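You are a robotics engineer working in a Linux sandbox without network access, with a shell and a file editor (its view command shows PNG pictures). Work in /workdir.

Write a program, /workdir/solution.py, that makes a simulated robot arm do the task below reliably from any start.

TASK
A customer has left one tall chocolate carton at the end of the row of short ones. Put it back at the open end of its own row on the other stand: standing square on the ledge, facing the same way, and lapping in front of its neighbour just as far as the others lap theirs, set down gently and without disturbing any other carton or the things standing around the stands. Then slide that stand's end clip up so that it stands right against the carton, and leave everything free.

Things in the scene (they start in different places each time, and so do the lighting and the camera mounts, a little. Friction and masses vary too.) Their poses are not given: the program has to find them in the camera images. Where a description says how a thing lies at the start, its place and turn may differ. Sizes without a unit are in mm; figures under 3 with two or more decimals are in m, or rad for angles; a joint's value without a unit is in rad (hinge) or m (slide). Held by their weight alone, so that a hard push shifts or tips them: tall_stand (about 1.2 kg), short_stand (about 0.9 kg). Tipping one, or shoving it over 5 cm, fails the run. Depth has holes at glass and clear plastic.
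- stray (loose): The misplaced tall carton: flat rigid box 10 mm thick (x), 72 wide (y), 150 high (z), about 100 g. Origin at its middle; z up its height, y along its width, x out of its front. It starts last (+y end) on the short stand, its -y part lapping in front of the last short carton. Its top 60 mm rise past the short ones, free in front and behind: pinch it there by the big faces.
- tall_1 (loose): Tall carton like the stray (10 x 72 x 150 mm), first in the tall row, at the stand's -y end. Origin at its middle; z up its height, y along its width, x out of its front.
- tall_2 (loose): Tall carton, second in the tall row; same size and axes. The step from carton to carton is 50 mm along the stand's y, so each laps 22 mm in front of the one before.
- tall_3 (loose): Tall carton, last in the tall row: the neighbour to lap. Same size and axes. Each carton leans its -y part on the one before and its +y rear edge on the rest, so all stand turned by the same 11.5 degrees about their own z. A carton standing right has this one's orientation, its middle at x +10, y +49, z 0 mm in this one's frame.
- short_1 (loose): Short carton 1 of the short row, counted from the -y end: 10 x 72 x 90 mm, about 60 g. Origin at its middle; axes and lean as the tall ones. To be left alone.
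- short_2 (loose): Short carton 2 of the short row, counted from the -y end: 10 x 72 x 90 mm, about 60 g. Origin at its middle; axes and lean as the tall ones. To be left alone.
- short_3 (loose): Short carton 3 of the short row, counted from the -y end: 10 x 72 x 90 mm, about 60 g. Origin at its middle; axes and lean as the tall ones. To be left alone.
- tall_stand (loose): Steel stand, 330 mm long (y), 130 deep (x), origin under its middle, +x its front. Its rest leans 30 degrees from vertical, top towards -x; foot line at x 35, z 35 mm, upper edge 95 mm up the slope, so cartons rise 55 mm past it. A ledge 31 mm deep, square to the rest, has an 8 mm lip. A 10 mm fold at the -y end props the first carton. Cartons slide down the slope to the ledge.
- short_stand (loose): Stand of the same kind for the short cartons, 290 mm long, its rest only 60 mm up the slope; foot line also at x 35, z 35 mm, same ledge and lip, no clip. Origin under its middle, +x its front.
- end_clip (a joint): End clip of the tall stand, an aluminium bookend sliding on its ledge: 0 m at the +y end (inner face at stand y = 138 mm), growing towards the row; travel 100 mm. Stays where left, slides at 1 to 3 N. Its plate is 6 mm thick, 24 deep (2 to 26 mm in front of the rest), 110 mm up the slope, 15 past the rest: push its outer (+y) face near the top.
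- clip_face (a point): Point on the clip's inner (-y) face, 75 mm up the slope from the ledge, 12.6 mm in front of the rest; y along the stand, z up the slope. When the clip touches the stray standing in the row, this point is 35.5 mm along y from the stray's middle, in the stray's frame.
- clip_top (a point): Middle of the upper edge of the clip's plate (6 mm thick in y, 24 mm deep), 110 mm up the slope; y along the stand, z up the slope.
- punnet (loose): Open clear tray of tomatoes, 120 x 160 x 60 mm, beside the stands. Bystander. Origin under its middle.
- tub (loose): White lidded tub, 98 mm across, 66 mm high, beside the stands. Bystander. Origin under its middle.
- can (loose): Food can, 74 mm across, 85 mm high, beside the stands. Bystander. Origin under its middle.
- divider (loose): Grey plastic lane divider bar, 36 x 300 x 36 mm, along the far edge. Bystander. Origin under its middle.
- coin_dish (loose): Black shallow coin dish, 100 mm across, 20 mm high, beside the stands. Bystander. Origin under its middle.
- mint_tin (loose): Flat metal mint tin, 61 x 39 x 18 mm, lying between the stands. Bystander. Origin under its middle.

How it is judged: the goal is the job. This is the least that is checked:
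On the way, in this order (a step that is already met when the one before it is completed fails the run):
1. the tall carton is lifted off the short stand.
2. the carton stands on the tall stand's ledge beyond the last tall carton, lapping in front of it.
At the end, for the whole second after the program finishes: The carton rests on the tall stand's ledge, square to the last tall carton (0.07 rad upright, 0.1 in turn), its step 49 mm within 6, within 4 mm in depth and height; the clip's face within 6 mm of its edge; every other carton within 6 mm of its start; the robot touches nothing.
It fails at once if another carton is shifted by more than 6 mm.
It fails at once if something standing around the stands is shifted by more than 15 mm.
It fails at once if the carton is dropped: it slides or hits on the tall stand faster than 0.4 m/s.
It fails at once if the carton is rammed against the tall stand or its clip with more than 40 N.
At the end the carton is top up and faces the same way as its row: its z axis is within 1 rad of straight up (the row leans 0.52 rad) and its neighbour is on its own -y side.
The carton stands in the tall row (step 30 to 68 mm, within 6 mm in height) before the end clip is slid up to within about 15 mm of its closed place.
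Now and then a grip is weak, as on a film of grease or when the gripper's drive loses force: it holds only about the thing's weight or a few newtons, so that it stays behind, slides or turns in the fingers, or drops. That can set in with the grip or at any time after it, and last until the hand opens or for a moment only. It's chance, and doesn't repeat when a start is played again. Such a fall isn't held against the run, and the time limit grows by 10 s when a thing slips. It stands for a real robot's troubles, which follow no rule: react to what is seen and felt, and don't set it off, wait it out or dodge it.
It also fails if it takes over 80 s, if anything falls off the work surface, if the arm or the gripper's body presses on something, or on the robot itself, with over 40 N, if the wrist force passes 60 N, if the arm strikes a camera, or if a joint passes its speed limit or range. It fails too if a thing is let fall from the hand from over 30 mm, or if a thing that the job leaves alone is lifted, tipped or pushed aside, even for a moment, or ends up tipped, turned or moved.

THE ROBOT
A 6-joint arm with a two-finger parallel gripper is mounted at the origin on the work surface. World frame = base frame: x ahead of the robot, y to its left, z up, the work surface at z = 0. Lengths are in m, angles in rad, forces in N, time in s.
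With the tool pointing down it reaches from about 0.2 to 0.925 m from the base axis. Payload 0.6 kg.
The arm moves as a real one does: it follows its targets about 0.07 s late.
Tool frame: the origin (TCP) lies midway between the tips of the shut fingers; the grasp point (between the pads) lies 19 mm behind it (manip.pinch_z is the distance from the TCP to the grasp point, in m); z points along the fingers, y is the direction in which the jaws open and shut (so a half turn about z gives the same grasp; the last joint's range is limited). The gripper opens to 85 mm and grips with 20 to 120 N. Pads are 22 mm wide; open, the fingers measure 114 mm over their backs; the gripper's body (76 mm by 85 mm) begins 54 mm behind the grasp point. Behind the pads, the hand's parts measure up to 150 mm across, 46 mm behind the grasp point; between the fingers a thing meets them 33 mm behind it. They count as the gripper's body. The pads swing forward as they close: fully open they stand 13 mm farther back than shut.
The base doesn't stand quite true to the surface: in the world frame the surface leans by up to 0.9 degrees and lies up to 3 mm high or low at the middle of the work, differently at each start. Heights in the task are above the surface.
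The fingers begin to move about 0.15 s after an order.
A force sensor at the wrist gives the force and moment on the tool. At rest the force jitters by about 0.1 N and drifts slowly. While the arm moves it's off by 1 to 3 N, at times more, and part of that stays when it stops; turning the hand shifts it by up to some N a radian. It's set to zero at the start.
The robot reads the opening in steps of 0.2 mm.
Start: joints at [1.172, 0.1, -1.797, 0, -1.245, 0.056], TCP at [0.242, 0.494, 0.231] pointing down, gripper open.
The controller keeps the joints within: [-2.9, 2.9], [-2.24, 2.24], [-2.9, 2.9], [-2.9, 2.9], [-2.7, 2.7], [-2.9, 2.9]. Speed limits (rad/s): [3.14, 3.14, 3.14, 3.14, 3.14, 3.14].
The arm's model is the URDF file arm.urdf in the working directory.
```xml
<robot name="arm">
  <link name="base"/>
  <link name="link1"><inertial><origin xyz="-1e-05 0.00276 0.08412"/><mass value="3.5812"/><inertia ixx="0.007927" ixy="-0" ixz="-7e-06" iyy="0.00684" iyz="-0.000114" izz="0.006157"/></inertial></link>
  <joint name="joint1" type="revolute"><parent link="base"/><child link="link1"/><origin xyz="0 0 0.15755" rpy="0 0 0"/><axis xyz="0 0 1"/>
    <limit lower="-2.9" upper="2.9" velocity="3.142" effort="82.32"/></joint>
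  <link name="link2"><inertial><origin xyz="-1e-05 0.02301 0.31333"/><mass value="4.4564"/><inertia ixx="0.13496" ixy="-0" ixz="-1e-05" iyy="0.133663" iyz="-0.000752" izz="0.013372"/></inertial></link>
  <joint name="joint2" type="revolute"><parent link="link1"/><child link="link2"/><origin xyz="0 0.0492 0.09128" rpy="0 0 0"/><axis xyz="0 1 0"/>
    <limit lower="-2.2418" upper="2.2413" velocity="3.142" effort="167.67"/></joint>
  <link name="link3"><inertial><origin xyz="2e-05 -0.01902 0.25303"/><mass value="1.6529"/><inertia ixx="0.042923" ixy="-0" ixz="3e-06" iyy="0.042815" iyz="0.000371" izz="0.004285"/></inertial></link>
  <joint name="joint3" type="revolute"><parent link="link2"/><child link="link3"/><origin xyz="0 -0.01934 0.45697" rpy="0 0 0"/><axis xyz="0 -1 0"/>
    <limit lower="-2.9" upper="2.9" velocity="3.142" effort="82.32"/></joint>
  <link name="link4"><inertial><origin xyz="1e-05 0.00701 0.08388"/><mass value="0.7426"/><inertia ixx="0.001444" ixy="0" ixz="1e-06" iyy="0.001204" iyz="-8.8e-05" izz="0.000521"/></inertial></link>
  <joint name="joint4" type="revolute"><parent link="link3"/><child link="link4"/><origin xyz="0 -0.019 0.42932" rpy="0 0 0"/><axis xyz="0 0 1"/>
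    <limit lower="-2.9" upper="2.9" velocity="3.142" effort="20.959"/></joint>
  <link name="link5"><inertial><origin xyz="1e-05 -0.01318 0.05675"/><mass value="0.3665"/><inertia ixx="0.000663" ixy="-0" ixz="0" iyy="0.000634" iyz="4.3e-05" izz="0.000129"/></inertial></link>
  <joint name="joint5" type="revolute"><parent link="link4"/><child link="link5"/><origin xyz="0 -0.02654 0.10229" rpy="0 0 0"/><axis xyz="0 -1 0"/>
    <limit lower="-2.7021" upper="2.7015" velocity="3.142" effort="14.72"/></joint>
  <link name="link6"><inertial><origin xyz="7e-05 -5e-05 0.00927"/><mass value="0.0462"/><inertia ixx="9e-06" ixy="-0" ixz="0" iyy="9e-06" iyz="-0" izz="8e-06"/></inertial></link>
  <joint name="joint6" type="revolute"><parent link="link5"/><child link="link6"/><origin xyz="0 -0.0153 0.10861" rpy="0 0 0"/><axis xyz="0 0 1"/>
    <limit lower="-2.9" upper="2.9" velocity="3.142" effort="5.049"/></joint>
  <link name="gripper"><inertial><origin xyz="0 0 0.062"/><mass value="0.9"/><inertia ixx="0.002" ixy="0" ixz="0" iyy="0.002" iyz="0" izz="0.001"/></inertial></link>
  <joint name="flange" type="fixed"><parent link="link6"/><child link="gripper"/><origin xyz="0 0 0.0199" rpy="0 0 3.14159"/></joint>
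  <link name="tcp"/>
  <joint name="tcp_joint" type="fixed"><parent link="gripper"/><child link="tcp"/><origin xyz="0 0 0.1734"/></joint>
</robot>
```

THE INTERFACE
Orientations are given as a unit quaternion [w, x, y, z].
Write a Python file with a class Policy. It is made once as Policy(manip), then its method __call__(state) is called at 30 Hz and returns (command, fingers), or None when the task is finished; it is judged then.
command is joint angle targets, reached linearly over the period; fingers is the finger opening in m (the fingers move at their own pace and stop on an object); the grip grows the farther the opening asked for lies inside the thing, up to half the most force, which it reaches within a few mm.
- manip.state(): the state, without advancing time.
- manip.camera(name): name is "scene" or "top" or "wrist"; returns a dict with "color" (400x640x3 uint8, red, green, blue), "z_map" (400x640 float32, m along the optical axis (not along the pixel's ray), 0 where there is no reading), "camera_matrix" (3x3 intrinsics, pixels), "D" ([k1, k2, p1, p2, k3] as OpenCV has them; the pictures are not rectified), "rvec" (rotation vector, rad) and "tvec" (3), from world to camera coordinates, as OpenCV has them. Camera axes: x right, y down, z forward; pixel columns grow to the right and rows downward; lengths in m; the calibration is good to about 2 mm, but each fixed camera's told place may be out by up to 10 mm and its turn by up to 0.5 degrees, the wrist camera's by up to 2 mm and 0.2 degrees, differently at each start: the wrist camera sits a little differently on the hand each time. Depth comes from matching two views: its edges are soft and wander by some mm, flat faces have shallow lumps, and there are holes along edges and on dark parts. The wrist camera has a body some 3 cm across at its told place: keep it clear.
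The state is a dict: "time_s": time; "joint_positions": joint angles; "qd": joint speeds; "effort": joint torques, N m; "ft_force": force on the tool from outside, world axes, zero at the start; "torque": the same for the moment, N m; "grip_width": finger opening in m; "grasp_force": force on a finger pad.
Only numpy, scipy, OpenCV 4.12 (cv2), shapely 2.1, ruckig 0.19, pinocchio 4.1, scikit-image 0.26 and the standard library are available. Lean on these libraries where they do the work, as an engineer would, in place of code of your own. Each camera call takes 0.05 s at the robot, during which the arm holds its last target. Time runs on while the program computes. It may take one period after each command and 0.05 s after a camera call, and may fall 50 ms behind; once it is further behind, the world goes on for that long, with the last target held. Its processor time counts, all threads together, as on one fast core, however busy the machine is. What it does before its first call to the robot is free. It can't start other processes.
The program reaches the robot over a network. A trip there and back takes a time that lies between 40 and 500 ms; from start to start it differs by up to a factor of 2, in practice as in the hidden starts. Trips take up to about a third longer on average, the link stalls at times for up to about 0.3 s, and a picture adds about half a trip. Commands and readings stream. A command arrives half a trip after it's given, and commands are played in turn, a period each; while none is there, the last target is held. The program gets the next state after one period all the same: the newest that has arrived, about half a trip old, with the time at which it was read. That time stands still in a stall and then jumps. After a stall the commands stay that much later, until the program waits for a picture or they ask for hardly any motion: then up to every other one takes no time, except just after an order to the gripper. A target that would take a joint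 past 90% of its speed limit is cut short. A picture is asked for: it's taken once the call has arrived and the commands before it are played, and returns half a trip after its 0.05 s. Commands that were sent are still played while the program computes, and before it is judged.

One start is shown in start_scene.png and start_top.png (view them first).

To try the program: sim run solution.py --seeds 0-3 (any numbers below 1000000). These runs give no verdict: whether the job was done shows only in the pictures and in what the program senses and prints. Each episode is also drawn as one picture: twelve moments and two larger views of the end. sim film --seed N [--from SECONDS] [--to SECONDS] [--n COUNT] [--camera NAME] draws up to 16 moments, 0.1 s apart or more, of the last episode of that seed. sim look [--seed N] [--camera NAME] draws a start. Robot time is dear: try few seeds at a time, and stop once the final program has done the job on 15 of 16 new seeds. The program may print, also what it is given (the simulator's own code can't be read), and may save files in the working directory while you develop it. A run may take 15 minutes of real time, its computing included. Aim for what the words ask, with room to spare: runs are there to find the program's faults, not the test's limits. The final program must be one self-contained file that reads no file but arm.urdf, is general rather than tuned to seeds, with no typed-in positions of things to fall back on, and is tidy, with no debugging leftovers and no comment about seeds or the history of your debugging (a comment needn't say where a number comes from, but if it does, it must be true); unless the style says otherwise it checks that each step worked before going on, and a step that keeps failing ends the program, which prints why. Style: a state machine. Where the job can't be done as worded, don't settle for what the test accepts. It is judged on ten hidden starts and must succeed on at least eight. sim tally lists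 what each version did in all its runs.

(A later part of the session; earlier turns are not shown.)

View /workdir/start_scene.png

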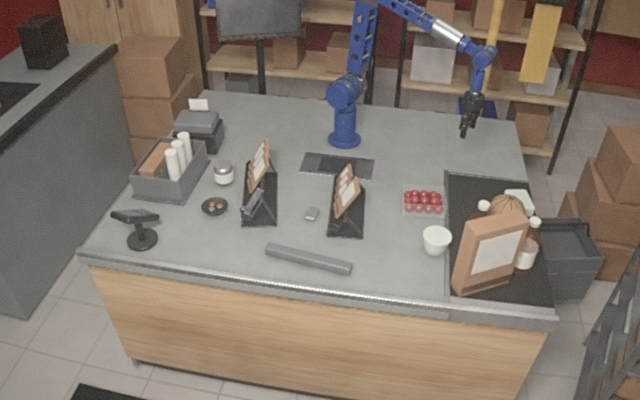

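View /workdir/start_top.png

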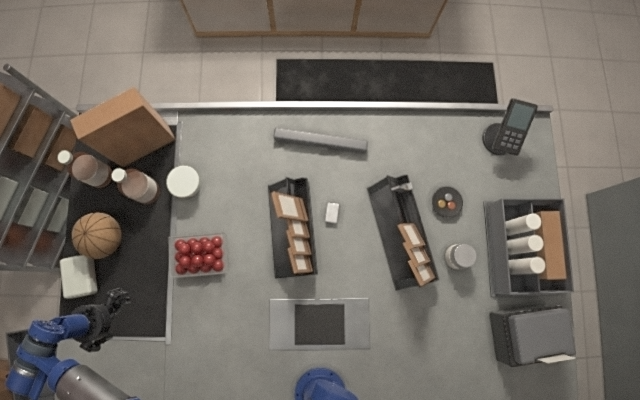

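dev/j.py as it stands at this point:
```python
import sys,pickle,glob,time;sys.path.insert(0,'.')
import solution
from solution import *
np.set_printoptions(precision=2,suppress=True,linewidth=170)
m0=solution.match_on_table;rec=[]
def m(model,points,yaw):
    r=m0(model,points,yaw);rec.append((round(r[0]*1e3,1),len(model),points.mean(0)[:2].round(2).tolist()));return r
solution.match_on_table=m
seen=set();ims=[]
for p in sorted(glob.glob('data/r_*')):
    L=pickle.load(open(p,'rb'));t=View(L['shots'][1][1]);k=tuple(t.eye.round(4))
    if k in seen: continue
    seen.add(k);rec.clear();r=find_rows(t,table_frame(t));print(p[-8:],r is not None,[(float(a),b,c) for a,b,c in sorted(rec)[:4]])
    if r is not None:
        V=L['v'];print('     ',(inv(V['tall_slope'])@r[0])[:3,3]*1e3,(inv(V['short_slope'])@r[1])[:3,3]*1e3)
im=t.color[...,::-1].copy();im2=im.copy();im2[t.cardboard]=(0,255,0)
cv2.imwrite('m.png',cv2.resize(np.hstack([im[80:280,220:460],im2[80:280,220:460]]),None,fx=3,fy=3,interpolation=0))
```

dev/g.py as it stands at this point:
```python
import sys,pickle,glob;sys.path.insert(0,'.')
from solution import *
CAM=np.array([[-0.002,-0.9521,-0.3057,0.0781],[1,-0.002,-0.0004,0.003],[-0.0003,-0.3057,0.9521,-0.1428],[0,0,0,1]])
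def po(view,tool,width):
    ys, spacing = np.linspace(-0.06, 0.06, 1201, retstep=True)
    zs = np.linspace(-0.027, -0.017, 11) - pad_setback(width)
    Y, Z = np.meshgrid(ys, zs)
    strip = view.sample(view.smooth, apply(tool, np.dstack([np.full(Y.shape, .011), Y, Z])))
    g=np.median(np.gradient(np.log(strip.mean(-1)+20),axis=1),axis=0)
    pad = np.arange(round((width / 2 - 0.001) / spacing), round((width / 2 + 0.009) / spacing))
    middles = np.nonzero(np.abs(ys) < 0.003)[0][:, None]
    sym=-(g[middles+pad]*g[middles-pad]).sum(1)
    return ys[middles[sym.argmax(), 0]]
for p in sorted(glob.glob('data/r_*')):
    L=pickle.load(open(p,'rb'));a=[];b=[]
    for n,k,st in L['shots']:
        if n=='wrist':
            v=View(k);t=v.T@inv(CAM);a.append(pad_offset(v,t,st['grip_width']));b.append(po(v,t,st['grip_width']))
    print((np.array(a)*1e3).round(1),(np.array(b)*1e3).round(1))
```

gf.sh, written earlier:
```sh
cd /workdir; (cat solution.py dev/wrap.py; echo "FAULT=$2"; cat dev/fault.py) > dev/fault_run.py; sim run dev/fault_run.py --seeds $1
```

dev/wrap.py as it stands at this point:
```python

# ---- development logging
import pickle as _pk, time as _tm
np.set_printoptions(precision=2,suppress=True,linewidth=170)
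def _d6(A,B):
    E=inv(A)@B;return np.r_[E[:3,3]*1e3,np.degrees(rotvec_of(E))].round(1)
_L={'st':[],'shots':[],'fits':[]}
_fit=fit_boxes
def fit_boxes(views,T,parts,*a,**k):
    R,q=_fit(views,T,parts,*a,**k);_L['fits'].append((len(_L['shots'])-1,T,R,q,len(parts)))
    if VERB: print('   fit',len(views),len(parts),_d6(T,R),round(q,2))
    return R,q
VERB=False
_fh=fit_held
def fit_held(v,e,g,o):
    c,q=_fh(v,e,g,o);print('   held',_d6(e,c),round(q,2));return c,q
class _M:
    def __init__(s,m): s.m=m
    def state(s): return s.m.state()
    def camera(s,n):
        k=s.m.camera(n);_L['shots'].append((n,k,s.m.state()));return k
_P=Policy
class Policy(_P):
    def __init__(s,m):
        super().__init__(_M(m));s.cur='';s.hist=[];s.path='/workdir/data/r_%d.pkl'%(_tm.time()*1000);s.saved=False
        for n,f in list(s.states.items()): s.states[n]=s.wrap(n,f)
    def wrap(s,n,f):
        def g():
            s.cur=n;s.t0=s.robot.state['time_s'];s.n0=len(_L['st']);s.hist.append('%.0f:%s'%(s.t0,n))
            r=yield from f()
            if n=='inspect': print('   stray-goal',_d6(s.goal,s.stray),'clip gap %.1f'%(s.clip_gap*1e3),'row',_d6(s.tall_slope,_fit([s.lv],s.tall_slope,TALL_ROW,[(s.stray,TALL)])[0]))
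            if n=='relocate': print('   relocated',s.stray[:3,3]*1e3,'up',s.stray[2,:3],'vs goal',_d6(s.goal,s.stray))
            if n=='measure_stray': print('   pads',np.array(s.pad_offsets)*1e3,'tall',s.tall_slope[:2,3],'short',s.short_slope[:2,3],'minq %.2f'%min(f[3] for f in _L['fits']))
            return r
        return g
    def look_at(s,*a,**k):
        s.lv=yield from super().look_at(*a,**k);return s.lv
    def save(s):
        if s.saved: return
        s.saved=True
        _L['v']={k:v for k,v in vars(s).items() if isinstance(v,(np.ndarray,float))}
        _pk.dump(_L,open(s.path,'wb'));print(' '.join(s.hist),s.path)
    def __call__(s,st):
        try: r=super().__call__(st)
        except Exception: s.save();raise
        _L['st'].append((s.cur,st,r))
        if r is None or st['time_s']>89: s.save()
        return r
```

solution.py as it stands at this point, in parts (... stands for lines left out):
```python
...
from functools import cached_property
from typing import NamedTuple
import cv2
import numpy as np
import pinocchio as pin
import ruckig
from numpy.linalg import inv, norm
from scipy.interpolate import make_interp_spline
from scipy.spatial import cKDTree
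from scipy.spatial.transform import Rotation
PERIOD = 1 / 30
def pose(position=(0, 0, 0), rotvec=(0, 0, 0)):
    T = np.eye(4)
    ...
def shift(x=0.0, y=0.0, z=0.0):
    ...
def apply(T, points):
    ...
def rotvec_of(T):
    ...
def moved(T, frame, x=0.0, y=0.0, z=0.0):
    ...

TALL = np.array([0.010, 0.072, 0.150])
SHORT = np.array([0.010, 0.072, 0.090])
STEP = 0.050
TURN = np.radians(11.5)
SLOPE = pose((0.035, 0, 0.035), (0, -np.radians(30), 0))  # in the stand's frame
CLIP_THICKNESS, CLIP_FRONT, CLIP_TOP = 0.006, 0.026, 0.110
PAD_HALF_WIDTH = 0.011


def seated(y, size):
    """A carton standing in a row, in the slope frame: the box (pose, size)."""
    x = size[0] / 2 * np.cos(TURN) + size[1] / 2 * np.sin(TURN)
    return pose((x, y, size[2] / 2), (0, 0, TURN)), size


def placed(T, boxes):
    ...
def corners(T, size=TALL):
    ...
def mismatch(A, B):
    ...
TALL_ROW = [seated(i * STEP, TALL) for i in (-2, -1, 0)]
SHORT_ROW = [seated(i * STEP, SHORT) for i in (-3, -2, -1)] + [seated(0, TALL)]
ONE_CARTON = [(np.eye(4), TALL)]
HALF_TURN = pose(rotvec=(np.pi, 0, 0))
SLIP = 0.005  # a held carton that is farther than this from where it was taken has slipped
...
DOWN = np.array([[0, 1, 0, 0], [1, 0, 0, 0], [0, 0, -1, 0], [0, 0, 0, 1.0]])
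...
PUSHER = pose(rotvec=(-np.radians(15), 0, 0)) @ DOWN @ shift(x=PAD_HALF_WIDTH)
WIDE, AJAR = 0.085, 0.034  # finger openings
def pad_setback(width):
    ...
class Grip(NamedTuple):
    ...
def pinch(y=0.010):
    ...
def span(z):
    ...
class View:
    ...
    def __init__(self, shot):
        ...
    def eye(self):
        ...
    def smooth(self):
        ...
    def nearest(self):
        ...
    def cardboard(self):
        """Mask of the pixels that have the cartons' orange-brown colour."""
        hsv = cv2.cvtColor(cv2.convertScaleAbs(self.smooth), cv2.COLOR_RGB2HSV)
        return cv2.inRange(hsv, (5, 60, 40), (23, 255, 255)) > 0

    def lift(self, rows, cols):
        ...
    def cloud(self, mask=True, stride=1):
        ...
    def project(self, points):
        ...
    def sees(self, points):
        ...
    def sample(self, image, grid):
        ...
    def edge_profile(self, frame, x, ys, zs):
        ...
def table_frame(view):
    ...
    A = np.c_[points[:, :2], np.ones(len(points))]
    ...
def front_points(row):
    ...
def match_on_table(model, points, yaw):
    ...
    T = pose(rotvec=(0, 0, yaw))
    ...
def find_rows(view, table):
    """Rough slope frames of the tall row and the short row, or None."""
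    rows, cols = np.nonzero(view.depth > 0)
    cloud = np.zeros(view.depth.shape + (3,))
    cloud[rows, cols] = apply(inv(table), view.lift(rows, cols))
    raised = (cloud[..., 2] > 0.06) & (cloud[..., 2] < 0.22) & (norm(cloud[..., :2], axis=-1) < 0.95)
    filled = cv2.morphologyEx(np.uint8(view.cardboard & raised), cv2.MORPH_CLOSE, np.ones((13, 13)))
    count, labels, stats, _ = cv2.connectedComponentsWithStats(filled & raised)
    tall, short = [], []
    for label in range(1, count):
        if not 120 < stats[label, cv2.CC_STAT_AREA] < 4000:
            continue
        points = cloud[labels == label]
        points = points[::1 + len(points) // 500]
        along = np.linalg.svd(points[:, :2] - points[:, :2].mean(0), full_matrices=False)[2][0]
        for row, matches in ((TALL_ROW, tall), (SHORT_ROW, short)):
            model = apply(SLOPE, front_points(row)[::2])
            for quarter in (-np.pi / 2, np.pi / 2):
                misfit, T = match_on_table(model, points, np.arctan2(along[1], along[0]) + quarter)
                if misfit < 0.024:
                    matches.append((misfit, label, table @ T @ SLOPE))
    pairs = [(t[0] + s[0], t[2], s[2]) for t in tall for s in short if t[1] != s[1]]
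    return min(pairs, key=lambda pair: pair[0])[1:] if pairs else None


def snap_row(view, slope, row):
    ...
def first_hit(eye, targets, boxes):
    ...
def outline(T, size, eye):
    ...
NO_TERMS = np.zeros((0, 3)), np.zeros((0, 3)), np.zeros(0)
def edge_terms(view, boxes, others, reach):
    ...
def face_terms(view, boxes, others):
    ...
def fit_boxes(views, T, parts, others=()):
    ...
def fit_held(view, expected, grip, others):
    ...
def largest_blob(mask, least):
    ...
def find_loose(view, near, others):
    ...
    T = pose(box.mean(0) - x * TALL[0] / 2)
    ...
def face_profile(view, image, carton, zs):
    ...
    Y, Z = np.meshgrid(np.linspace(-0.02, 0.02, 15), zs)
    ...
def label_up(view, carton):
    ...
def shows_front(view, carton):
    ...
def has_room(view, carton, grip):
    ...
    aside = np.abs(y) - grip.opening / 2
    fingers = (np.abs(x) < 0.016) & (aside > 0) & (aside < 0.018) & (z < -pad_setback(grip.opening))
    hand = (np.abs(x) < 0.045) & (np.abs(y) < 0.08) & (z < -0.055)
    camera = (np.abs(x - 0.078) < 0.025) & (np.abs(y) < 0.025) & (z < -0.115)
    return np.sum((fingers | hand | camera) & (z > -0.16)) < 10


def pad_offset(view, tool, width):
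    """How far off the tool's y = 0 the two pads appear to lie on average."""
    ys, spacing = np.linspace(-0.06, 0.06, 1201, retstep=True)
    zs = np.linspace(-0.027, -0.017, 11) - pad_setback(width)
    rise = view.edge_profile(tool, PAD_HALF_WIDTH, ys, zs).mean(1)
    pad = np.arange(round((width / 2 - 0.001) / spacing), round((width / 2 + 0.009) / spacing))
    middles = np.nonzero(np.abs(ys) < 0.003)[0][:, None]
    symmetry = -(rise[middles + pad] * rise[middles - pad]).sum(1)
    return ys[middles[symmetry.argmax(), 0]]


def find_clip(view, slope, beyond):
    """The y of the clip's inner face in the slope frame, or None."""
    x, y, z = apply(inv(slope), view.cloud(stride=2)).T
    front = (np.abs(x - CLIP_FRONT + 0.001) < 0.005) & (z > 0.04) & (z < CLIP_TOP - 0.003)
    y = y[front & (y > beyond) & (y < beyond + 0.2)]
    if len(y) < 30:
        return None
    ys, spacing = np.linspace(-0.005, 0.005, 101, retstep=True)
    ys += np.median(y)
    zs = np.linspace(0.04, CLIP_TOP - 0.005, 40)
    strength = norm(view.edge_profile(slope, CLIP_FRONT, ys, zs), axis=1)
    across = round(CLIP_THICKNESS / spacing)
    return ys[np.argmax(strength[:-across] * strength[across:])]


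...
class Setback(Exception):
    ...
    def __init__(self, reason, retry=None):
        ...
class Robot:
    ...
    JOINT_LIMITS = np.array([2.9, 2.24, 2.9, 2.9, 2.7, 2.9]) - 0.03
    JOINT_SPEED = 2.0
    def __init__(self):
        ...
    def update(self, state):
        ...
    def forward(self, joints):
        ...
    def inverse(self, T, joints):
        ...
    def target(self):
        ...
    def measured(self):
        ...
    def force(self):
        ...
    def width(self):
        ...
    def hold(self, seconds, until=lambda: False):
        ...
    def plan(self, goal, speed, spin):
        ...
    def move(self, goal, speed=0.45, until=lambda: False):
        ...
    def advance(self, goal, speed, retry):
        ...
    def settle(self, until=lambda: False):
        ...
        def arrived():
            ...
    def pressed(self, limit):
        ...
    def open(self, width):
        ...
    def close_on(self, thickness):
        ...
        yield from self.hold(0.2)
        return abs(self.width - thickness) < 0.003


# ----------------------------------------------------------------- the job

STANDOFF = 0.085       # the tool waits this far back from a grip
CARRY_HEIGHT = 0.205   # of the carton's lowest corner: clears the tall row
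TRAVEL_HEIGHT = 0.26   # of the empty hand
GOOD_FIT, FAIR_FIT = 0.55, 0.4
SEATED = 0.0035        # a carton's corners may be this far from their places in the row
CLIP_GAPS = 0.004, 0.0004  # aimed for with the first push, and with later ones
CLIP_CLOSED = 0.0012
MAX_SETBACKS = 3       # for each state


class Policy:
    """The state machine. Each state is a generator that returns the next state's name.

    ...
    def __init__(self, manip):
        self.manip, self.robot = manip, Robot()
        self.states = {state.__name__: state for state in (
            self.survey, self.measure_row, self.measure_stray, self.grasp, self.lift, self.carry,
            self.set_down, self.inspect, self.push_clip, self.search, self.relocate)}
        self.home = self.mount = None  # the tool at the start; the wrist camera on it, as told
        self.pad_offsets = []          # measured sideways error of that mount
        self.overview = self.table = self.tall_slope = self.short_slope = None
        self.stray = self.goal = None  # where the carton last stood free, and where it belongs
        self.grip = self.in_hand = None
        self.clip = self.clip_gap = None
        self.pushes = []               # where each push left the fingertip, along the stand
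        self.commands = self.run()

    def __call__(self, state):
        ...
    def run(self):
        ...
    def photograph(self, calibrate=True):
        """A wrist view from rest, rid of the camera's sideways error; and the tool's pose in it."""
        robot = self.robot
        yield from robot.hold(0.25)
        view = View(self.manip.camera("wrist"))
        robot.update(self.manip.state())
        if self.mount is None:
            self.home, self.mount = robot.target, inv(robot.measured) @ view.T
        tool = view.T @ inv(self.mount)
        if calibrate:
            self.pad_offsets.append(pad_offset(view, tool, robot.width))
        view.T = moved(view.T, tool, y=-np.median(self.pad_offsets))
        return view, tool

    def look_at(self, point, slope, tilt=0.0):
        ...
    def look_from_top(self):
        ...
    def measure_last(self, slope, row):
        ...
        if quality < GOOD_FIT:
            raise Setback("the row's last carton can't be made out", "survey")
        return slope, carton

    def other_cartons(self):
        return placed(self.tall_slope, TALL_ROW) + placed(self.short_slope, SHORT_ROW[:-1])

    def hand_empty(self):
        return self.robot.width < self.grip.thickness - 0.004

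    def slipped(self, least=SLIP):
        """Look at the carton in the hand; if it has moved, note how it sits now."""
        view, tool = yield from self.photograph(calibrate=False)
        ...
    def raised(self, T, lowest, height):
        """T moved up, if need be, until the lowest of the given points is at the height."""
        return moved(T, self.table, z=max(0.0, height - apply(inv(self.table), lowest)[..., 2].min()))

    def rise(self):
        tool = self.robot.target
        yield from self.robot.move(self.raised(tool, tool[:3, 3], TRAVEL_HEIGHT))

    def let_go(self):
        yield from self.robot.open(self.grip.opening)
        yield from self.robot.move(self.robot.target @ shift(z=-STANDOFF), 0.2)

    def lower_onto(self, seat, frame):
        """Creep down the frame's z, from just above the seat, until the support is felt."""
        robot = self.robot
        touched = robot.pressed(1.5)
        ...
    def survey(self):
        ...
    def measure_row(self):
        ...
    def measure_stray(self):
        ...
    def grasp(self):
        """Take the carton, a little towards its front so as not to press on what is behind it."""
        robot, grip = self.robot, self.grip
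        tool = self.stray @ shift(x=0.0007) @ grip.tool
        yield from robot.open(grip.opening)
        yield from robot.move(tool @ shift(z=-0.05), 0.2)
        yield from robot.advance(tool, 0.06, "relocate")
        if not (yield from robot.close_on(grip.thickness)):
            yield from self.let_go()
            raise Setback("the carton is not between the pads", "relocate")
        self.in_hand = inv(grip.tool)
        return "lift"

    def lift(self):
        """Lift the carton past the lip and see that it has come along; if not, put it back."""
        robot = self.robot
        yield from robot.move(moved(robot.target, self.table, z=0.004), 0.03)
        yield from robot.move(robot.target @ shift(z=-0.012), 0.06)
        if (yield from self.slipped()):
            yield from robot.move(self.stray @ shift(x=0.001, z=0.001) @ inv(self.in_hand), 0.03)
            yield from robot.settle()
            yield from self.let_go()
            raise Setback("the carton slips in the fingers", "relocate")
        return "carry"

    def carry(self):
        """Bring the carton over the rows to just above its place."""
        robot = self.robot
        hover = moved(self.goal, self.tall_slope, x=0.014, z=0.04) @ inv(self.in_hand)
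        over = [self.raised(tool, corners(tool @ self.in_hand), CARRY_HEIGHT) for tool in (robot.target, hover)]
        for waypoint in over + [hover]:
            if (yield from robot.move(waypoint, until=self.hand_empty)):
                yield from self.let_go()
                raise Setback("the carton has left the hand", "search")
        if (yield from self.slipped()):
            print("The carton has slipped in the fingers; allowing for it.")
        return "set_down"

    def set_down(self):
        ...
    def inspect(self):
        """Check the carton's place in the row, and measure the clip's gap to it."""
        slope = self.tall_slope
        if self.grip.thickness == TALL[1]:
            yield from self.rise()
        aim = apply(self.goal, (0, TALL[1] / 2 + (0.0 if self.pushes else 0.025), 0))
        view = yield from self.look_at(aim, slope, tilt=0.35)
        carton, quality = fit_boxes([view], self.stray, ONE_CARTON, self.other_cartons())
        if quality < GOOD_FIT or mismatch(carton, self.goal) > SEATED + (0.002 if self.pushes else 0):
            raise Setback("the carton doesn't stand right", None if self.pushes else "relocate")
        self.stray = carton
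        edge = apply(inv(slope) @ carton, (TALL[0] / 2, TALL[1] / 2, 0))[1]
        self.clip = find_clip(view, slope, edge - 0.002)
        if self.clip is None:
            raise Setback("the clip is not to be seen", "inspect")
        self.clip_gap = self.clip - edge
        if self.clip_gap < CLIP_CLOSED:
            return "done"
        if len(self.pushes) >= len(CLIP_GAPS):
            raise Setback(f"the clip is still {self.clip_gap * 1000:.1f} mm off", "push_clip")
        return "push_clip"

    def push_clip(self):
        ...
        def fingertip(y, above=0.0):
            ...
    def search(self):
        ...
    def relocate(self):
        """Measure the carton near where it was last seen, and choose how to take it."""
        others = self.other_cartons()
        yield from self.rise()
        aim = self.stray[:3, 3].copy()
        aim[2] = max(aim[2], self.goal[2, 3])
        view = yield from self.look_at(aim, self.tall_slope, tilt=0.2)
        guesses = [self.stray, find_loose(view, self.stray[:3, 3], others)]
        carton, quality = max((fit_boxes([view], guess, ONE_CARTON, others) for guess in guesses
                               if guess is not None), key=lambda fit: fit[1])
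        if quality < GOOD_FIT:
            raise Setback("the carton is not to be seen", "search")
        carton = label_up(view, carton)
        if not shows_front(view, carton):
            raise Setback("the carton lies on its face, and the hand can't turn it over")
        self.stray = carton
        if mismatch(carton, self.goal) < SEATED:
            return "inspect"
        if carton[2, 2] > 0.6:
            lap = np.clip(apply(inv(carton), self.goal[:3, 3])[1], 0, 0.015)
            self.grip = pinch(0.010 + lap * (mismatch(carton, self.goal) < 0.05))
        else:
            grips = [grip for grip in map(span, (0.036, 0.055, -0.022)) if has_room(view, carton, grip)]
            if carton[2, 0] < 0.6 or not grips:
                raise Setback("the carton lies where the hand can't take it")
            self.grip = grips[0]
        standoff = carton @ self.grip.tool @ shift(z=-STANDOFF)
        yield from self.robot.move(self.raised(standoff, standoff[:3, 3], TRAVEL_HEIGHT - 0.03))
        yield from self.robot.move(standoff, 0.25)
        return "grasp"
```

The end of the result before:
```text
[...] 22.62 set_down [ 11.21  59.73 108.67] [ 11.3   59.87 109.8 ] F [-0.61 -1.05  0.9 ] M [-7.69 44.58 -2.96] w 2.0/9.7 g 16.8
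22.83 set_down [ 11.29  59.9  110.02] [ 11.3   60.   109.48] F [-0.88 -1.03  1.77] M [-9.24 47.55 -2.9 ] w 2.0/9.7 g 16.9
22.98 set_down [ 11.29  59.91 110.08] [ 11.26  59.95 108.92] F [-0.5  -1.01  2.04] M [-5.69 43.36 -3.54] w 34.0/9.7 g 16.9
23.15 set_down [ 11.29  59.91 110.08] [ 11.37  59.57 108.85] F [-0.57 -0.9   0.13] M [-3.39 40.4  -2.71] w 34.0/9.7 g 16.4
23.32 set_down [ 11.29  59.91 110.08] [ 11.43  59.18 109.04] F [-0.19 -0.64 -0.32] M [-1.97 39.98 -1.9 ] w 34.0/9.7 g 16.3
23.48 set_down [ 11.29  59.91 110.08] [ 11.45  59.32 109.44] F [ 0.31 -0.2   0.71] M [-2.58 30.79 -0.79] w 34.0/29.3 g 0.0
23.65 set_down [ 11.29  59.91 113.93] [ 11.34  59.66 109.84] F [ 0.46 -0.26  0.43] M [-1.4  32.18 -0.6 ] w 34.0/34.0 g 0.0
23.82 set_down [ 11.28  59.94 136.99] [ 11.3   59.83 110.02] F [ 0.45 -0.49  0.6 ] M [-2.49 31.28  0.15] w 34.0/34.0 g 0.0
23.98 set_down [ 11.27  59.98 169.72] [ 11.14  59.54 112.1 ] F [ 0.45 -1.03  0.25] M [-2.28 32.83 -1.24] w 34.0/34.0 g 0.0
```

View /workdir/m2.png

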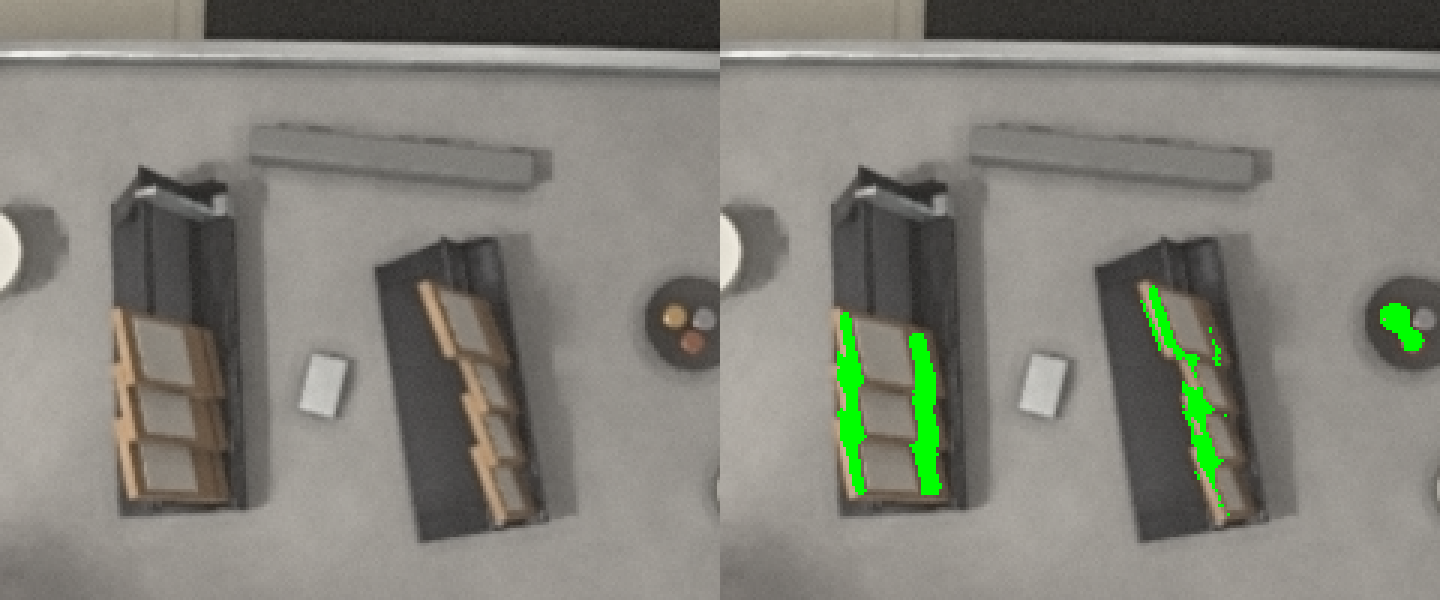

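```bash
cd /workdir; python3 - <<'E'
s=open('solution.py').read()
def rep(a,b):
    global s
    assert s.count(a)==1,a
    s=s.replace(a,b)
rep("(5, 60, 40)","(5, 42, 35)")
rep('''    filled = cv2.morphologyEx(np.uint8(view.cardboard & raised), cv2.MORPH_CLOSE, np.ones((13, 13)))
''','''    filled = cv2.dilate(np.uint8(view.cardboard & raised), np.ones((3, 3)))
    filled = cv2.morphologyEx(filled, cv2.MORPH_CLOSE, np.ones((21, 21)))
''')
open('solution.py','w').write(s)
E
python3 dev/j.py; cat > dev/g.py <<'E'
import sys,pickle,glob;sys.path.insert(0,'.')
from solution import *
np.set_printoptions(precision=2,suppress=True,linewidth=170)
ims=[]
def po(view,tool,width,show):
    ys, spacing = np.linspace(-0.06, 0.06, 1201, retstep=True)
    zs = np.linspace(-0.027, -0.017, 11) - pad_setback(width)
    g=view.edge_profile(tool,.011,ys,zs).mean(1)
    if show:
        Y, Z = np.meshgrid(ys, np.linspace(-0.04, 0, 81) - pad_setback(width));ims.append(view.sample(view.color, apply(tool, np.dstack([np.full(Y.shape, .011), Y, Z]))))
    g=np.sign(g)*np.sqrt(np.abs(g))
    pad = np.arange(round((width / 2 - 0.0005) / spacing), round((width / 2 + 0.008) / spacing))
    middles = np.nonzero(np.abs(ys) < 0.003)[0][:, None]
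    return ys[middles[:,0]],-(g[middles+pad]*g[middles-pad]).sum(1)
for p in sorted(glob.glob('data/r_*')):
    L=pickle.load(open(p,'rb'));a=[];b=[];S=0;c=[]
    for n,k,st in L['shots'][:6]:
        if n=='wrist':
            v=View(k);t=v.T@inv(L['v']['mount']);a.append(pad_offset(v,t,st['grip_width']));y,s=po(v,t,st['grip_width'],'5357' in p);b.append(y[s.argmax()]);S=S+s;c.append(y[S.argmax()])
    print(p[-8:],(np.array(a)*1e3).round(1),(np.array(b)*1e3).round(1),(np.array(c)*1e3).round(1))
cv2.imwrite('m.png',np.vstack(ims)[...,::-1])
E
python3 dev/g.py
```

View /workdir/m.png

```text
6873.pkl True [(10.5, 396, [0.52, 0.05]), (11.8, 348, [0.6, -0.27]), (24.2, 348, [0.52, 0.05]), (24.5, 396, [0.6, -0.27])]
      [4.02 8.89 5.49] [-0.85  6.59  7.12]
0962.pkl True [(9.9, 348, [0.36, 0.17]), (9.9, 396, [0.33, -0.19]), (24.1, 396, [0.36, 0.17]), (25.0, 348, [0.33, -0.19])]
      [8.13 1.09 6.06] [8.19 1.   2.48]
0971.pkl True [(11.1, 348, [0.45, 0.09]), (11.2, 396, [0.39, -0.15]), (24.3, 396, [0.45, 0.09]), (25.1, 348, [0.39, -0.15])]
      [-15.39  -2.07   2.29] [-13.82  -2.87   3.64]
0972.pkl True [(10.3, 396, [0.42, 0.24]), (11.4, 348, [0.42, -0.3]), (22.6, 348, [0.42, 0.24]), (24.1, 396, [0.42, -0.3])]
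      [-5.28 -2.74 -6.71] [-3.47 -9.75 -8.4 ]
1021.pkl True [(9.5, 396, [0.43, 0.2]), (10.0, 348, [0.5, -0.28]), (22.9, 396, [0.5, -0.28]), (23.2, 348, [0.43, 0.2])]
      [ 1.05 10.93  8.36] [0.8  4.29 6.25]
5930.pkl True [(9.6, 348, [0.46, -0.14]), (10.3, 396, [0.41, 0.13]), (23.0, 348, [0.41, 0.13]), (24.3, 396, [0.46, -0.14])]
      [ 2.12 -8.49  2.67] [ 2.06 -9.53  1.61]
5951.pkl True [(11.3, 396, [0.34, -0.29]), (12.0, 348, [0.42, 0.25]), (24.9, 396, [0.42, 0.25]), (25.7, 348, [0.34, -0.29])]
      [-7.86 -1.61  3.49] [-4.58  2.81  4.66]
5957.pkl True [(10.2, 348, [0.47, 0.08]), (10.7, 396, [0.36, -0.18]), (23.8, 396, [0.47, 0.08]), (25.2, 348, [0.36, -0.18])]
      [-5.3  10.15  8.8 ] [-2.26  3.41  8.82]
5968.pkl True [(9.4, 348, [0.52, -0.18]), (9.4, 396, [0.48, 0.07]), (23.1, 396, [0.52, -0.18]), (23.7, 348, [0.48, 0.07])]
      [-1.03  0.58 -4.76] [-2.75 -2.24 -6.  ]
4429.pkl True [(10.1, 348, [0.56, 0.18]), (11.0, 396, [0.45, -0.2]), (24.5, 396, [0.56, 0.18]), (25.3, 348, [0.45, -0.2])]
      [-6.11  2.35  8.05] [-8.7   0.63  8.75]
5357.pkl True [(9.0, 396, [0.38, 0.13]), (10.4, 348, [0.43, -0.22]), (22.6, 348, [0.38, 0.13]), (23.6, 396, [0.43, -0.22])]
      [-0.85  1.18  4.04] [-3.48 -6.19  5.4 ]
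4541.pkl True [(9.8, 348, [0.4, 0.24]), (11.5, 396, [0.33, -0.21]), (24.3, 396, [0.4, 0.24]), (25.4, 348, [0.33, -0.21])]
      [ 5.93 -4.15 -1.48] [ 4.2  -4.76 -3.47]
3817.pkl True [(8.8, 396, [0.48, 0.16]), (10.2, 348, [0.5, -0.14]), (23.3, 396, [0.5, -0.14]), (23.8, 348, [0.48, 0.16])]
6873.pkl [1.3 1.2 1.1 1.2 1.2] [1.2 1.2 1.1 1.2 1.2] [1.2 1.2 1.2 1.2 1.2]
0962.pkl [0.6 0.6 0.5 0.6 0.5] [0.5 0.6 0.5 0.6 0.5] [0.5 0.6 0.5 0.6 0.5]
0971.pkl [-0.8 -0.8 -0.9 -0.8 -0.9] [-0.8 -0.8 -0.9 -0.8 -0.9] [-0.8 -0.8 -0.8 -0.8 -0.8]
0972.pkl [0.5 0.5 0.5 0.5 0.5] [0.5 0.5 0.5 0.6 0.5] [0.5 0.5 0.5 0.5 0.5]
1021.pkl [0.7 0.8 0.8 0.8 0.8] [0.7 0.8 0.8 0.8 0.9] [0.7 0.8 0.8 0.8 0.8]
1872.pkl [0.5 0.5 0.5 0.5 0.5] [0.5 0.5 0.5 0.5 0.5] [0.5 0.5 0.5 0.5 0.5]
0230.pkl [-0.8 -0.8 -0.9 -0.8 -0.9] [-0.8 -0.8 -0.9 -0.8 -0.9] [-0.8 -0.8 -0.8 -0.8 -0.8]
0380.pkl [0.6 0.6 0.5 0.6 0.5] [0.5 0.6 0.5 0.6 0.5] [0.5 0.6 0.5 0.6 0.5]
5930.pkl [0.9 1.  1.  1.  1.1] [-2.4  1.  -2.9  1.   1.1] [-2.4  1.   1.   1.   1. ]
5951.pkl [0.3 0.4 0.2 0.3 0.3] [0.3 0.3 0.3 0.3 0.3] [0.3 0.3 0.3 0.3 0.3]
5957.pkl [1.4 1.4 1.5 1.4 1.4] [1.5 1.5 1.5 1.5 1.5] [1.5 1.5 1.5 1.5 1.5]
5968.pkl [-0.7 -0.7 -0.8 -0.7 -0.8] [-0.7 -0.7 -0.8 -0.7 -0.8] [-0.7 -0.7 -0.7 -0.7 -0.7]
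4429.pkl [0.9 1.  1.  1.  1. ] [1. 1. 1. 1. 1.] [1. 1. 1. 1. 1.]
5357.pkl [ 2.9 -1.3 -2.2 -1.3 -1.3] [ 2.  -1.3  1.9 -1.3  1.8] [ 2.  -1.3 -1.3 -1.3 -1.3]
4541.pkl [0.1 0.1 0.1 0.1 0.2] [0.2 0.1 0.2 0.1 0.2] [0.2 0.1 0.1 0.1 0.1]
3817.pkl [0.1] [0.2] [0.2]
Traceback (most recent call last):
  File "/workdir/dev/j.py", line 15, in <module>
    V=L['v'];print('     ',(inv(V['tall_slope'])@r[0])[:3,3]*1e3,(inv(V['short_slope'])@r[1])[:3,3]*1e3)
                                ~^^^^^^^^^^^^^^
KeyError: 'tall_slope'
```

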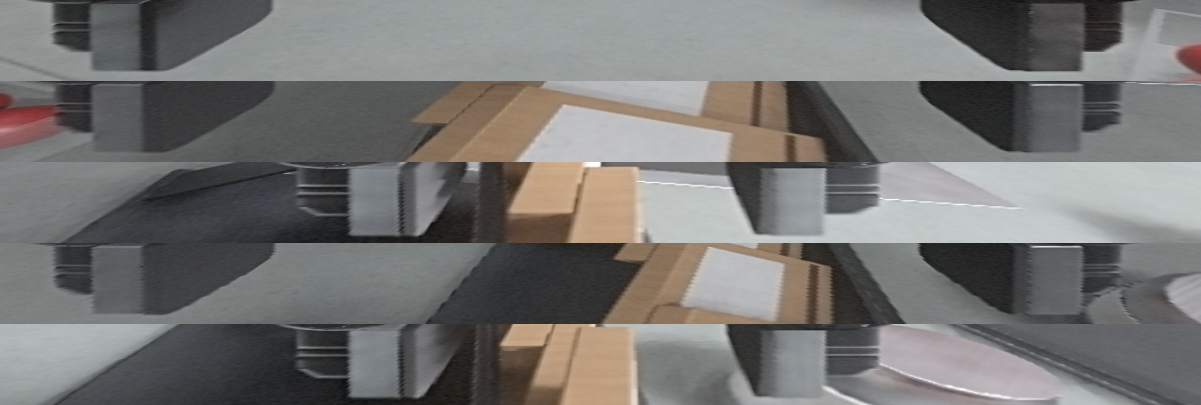

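```bash
cd /workdir; python3 - <<'E'
s=open('solution.py').read()
def rep(a,b):
    global s
    assert s.count(a)==1,a
    s=s.replace(a,b)
rep("misfit < 0.024","misfit < 0.02")
a=s.index("def pad_offset");b=s.index("def find_clip")
s=s[:a]+'''def pad_votes(view, tool, width):
    """For each of PAD_OFFSETS, how well the pads' backs show that far off the tool's y = 0."""
    ys = np.linspace(-0.06, 0.06, 1201)
    zs = np.linspace(-0.027, -0.017, 11) - pad_setback(width)
    rise = view.edge_profile(tool, PAD_HALF_WIDTH, ys, zs).mean(1)
    backs = width / 2 + np.linspace(0.005, 0.0076, 27)
    # The side of a pad is lighter than the finger behind it.
    left = np.interp(PAD_OFFSETS[:, None] - backs, ys, np.maximum(rise, 0))
    right = np.interp(PAD_OFFSETS[:, None] + backs, ys, np.maximum(-rise, 0))
    return (left * right).sum(1)


'''+s[b:]
rep("PAD_HALF_WIDTH = 0.011\n","PAD_HALF_WIDTH = 0.011\nPAD_OFFSETS = np.linspace(-0.003, 0.003, 61)  # sideways errors that the wrist camera may have\n")
rep("        self.pad_offsets = []          # measured sideways error of that mount\n","        self.votes = 0.0               # on the sideways error of that mount\n")
rep("self.pad_offsets.append(pad_offset(view, tool, robot.width))","self.votes += pad_votes(view, tool, robot.width)")
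rep("y=-np.median(self.pad_offsets))","y=-PAD_OFFSETS[np.argmax(self.votes)])")
# seating check
rep("SEATED = 0.0035        # a carton's corners may be this far from their places in the row\n",
    "SEATED = np.array([0.004, 0.003, 0.004, 0.035, 0.035, 0.06])  # shifts and turns off the goal\nWEAK_GRIP = 30.0       # N on a pad: half of a sound grip\nREGRIP_UNTIL = 40.0    # s; later, a weak grip that still holds has to do\n")
rep('''    def hand_empty(self):''','''    def is_seated(self, carton, leeway=1.0):
        error = inv(self.goal) @ carton
        return (np.abs(np.r_[error[:3, 3], rotvec_of(error)]) < leeway * SEATED).all()

    def hand_empty(self):''')
rep("mismatch(carton, self.goal) > SEATED + (0.002 if self.pushes else 0):","not self.is_seated(carton, 1.5 if self.pushes else 1.0):")
rep("if mismatch(carton, self.goal) < SEATED:","if self.is_seated(carton):")
rep('''        if (yield from self.slipped()):
            yield from robot.move(self.stray @ shift(x=0.001, z=0.001) @ inv(self.in_hand), 0.03)
            yield from robot.settle()
            yield from self.let_go()
            raise Setback("the carton slips in the fingers", "relocate")
''','''        slipped = yield from self.slipped()
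        weak = robot.state["grasp_force"] < WEAK_GRIP and robot.state["time_s"] < REGRIP_UNTIL
        if slipped or weak:
            yield from robot.move(moved(self.stray, self.table, z=0.0015) @ inv(self.in_hand), 0.04)
            yield from robot.hold(0.2)
            yield from self.let_go()
            raise Setback("the carton slips in the fingers" if slipped else "the grip is weak", "relocate")
''')
rep('''        """Lift the carton past the lip and see that it has come along; if not, put it back."""''','''        """Lift the carton past the lip and see that it is held well; if not, put it back."""''')
rep('''        others = self.other_cartons()
        yield from self.rise()
''','''        others = self.other_cartons()
''')
rep('''        if self.grip.thickness == TALL[1]:
            yield from self.rise()
''','')
rep('''        yield from self.robot.move(self.robot.target @ shift(z=-STANDOFF), 0.2)
''','''        yield from self.robot.move(self.robot.target @ shift(z=-STANDOFF), 0.25)
        if self.grip.opening == WIDE:
            yield from self.rise()
''')
rep('''    def let_go(self):
''','''    def let_go(self):
        """Open and back away; a hand that came from the front also has to rise past the rows."""
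''')
rep('''        yield from self.robot.move(self.raised(standoff, standoff[:3, 3], TRAVEL_HEIGHT - 0.03))
        yield from self.robot.move(standoff, 0.25)
''','''        self.robot.fingers = self.grip.opening
        over = self.raised(standoff, standoff[:3, 3], ROW_CLEARANCE - 0.01)
        yield from self.robot.move(over)
        yield from self.robot.move(standoff, 0.25)
''')
s=s.replace("CARRY_HEIGHT = 0.205   # of the carton's lowest corner: clears the tall row","ROW_CLEARANCE = 0.205  # a height that clears the tall row").replace("CARRY_HEIGHT","ROW_CLEARANCE")
rep('''        yield from robot.advance(tool, 0.06, "relocate")
''','''        try:
            yield from robot.advance(tool, 0.06, "relocate")
        except Setback:
            yield from self.let_go()
            raise
''')
rep("CLIP_CLOSED = 0.0012","CLIP_CLOSED = 0.0013")
rep("0.004, 0.0004  # aimed","0.004, 0.0001  # aimed")
open('solution.py','w').write(s)
s=open('dev/wrap.py').read()
s=s.replace("np.array(s.pad_offsets)*1e3","'%.1f'%(PAD_OFFSETS[np.argmax(s.votes)]*1e3)")
s=s.replace(",'row',_d6(s.tall_slope,_fit([s.lv],s.tall_slope,TALL_ROW,[(s.stray,TALL)])[0]))",")")
s=s.replace("            return r\n        return g","""            if r=='done' and EPI:
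                print('   finished at %.1f'%s.robot.state['time_s']);s.cur='epi'
                for p in s.looks[:2]:
                    s.robot.fingers=WIDE;yield from s.robot.move(p);yield from s.photograph()
            return r
        return g""")
s=s.replace("(*a,**k);return s.lv","(*a,**k);s.looks.append(s.robot.target);return s.lv").replace("s.hist=[];","s.hist=[];s.looks=[];").replace("VERB=False","VERB=False;EPI=True")
s=s.replace("        _pk.dump","""        g=[(st['time_s'],n) for n,st,r in _L['st'] if n in('lift','carry','set_down') and r and r[1]<.005 and st['grasp_force']<40]
        if g: print('   low pad force',g[0],g[-1],len(g))
        _pk.dump""")
open('dev/wrap.py','w').write(s)
E
cat > dev/g.py <<'E'
import sys,pickle,glob;sys.path.insert(0,'.')
from solution import *
for p in sorted(glob.glob('data/r_*')):
    L=pickle.load(open(p,'rb'));b=[];S=0;c=[]
    for n,k,st in L['shots'][:6]:
        if n=='wrist':
            v=View(k);s=pad_votes(v,v.T@inv(L['v']['mount']),st['grip_width']);b.append(PAD_OFFSETS[s.argmax()]);S=S+s;c.append(PAD_OFFSETS[S.argmax()])
    print(p[-8:],(np.array(b)*1e3).round(1),(np.array(c)*1e3).round(1))
E
python3 dev/g.py; sh dev/gf.sh 17 "('carry',50,64,0.014)"
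```

```text
6873.pkl [1.2 1.2 1.2 1.3 1.2] [1.2 1.2 1.2 1.2 1.2]
0962.pkl [0.6 0.6 0.6 0.6 0.6] [0.6 0.6 0.6 0.6 0.6]
0971.pkl [-0.8 -0.8 -0.8 -0.8 -0.8] [-0.8 -0.8 -0.8 -0.8 -0.8]
0972.pkl [0.6 0.6 0.5 0.6 0.5] [0.6 0.6 0.6 0.6 0.5]
1021.pkl [0.7 0.8 0.8 0.8 0.8] [0.7 0.8 0.8 0.8 0.8]
1872.pkl [0.6 0.6 0.5 0.6 0.5] [0.6 0.6 0.6 0.6 0.5]
0230.pkl [-0.8 -0.8 -0.8 -0.8 -0.8] [-0.8 -0.8 -0.8 -0.8 -0.8]
0380.pkl [0.6 0.6 0.6 0.6 0.6] [0.6 0.6 0.6 0.6 0.6]
5930.pkl [1.  1.  1.1 1.  1.1] [1.  1.  1.  1.  1.1]
5951.pkl [0.3 0.4 0.4 0.4 0.4] [0.3 0.4 0.4 0.4 0.4]
5957.pkl [1.5 1.4 1.5 1.4 1.5] [1.5 1.4 1.5 1.5 1.5]
5968.pkl [-0.7 -0.7 -0.7 -0.7 -0.7] [-0.7 -0.7 -0.7 -0.7 -0.7]
4429.pkl [1. 1. 1. 1. 1.] [1. 1. 1. 1. 1.]
5357.pkl [-1.3 -1.3 -1.3 -1.3 -1.3] [-1.3 -1.3 -1.3 -1.3 -1.3]
4541.pkl [0.1 0.1 0.2 0.2 0.2] [0.1 0.1 0.2 0.2 0.2]
3817.pkl [0.] [0.]
seed 17: ran (64.06 s, 0.4 s of it while the program computed)
  peaks (forces smoothed over 0.04 s; joint_speed as a share of its limit): {'wrist_N': 5.57, 'joint_speed': 0.49}
  printed:
       pads 0.1 tall [0.54 0.12] short [ 0.58 -0.16] minq 0.94
       held [-0.2  2.2  1.2  0.2  0.  -0.6] 0.95
    Setback in carry: the carton has left the hand; going on with search.
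       relocated [635.2  158.6  114.85] up [ 0.66 -0.34  0.67] vs goal [  4.8  44.4   8.  -27.1  -9.1 -13.7]
       held [-0.1  0.3  1.8 -0.1  0.1 -0.1] 0.92
       held [-0.   0.9  1.6  0.5 -0.1 -0.2] 0.95
       stray-goal [-0.2 -0.4  1.3 -0.1  0.5 -0.3] clip gap 66.2
       stray-goal [-0.4 -0.7  1.2  0.   0.5 -0.2] clip gap 5.4
       stray-goal [-0.3 -0.9  1.3 -0.1  0.5 -0.3] clip gap -0.2
       finished at 58.9
    Done: the carton stands in its row with the clip against it.
       low pad force (16.5583, 'carry') (17.0667, 'carry') 17
    0:survey 1:measure_row 6:measure_stray 10:grasp 13:lift 14:carry 19:search 20:relocate 26:grasp 29:lift 30:carry 34:set_down 39:inspect 41:push_clip 49:inspect 51:push_clip 56:inspect /workdir/data/r_1799215109993.pkl
seed 17 drawn, picture: /workdir/pics/film_23_17.png
1 run
```

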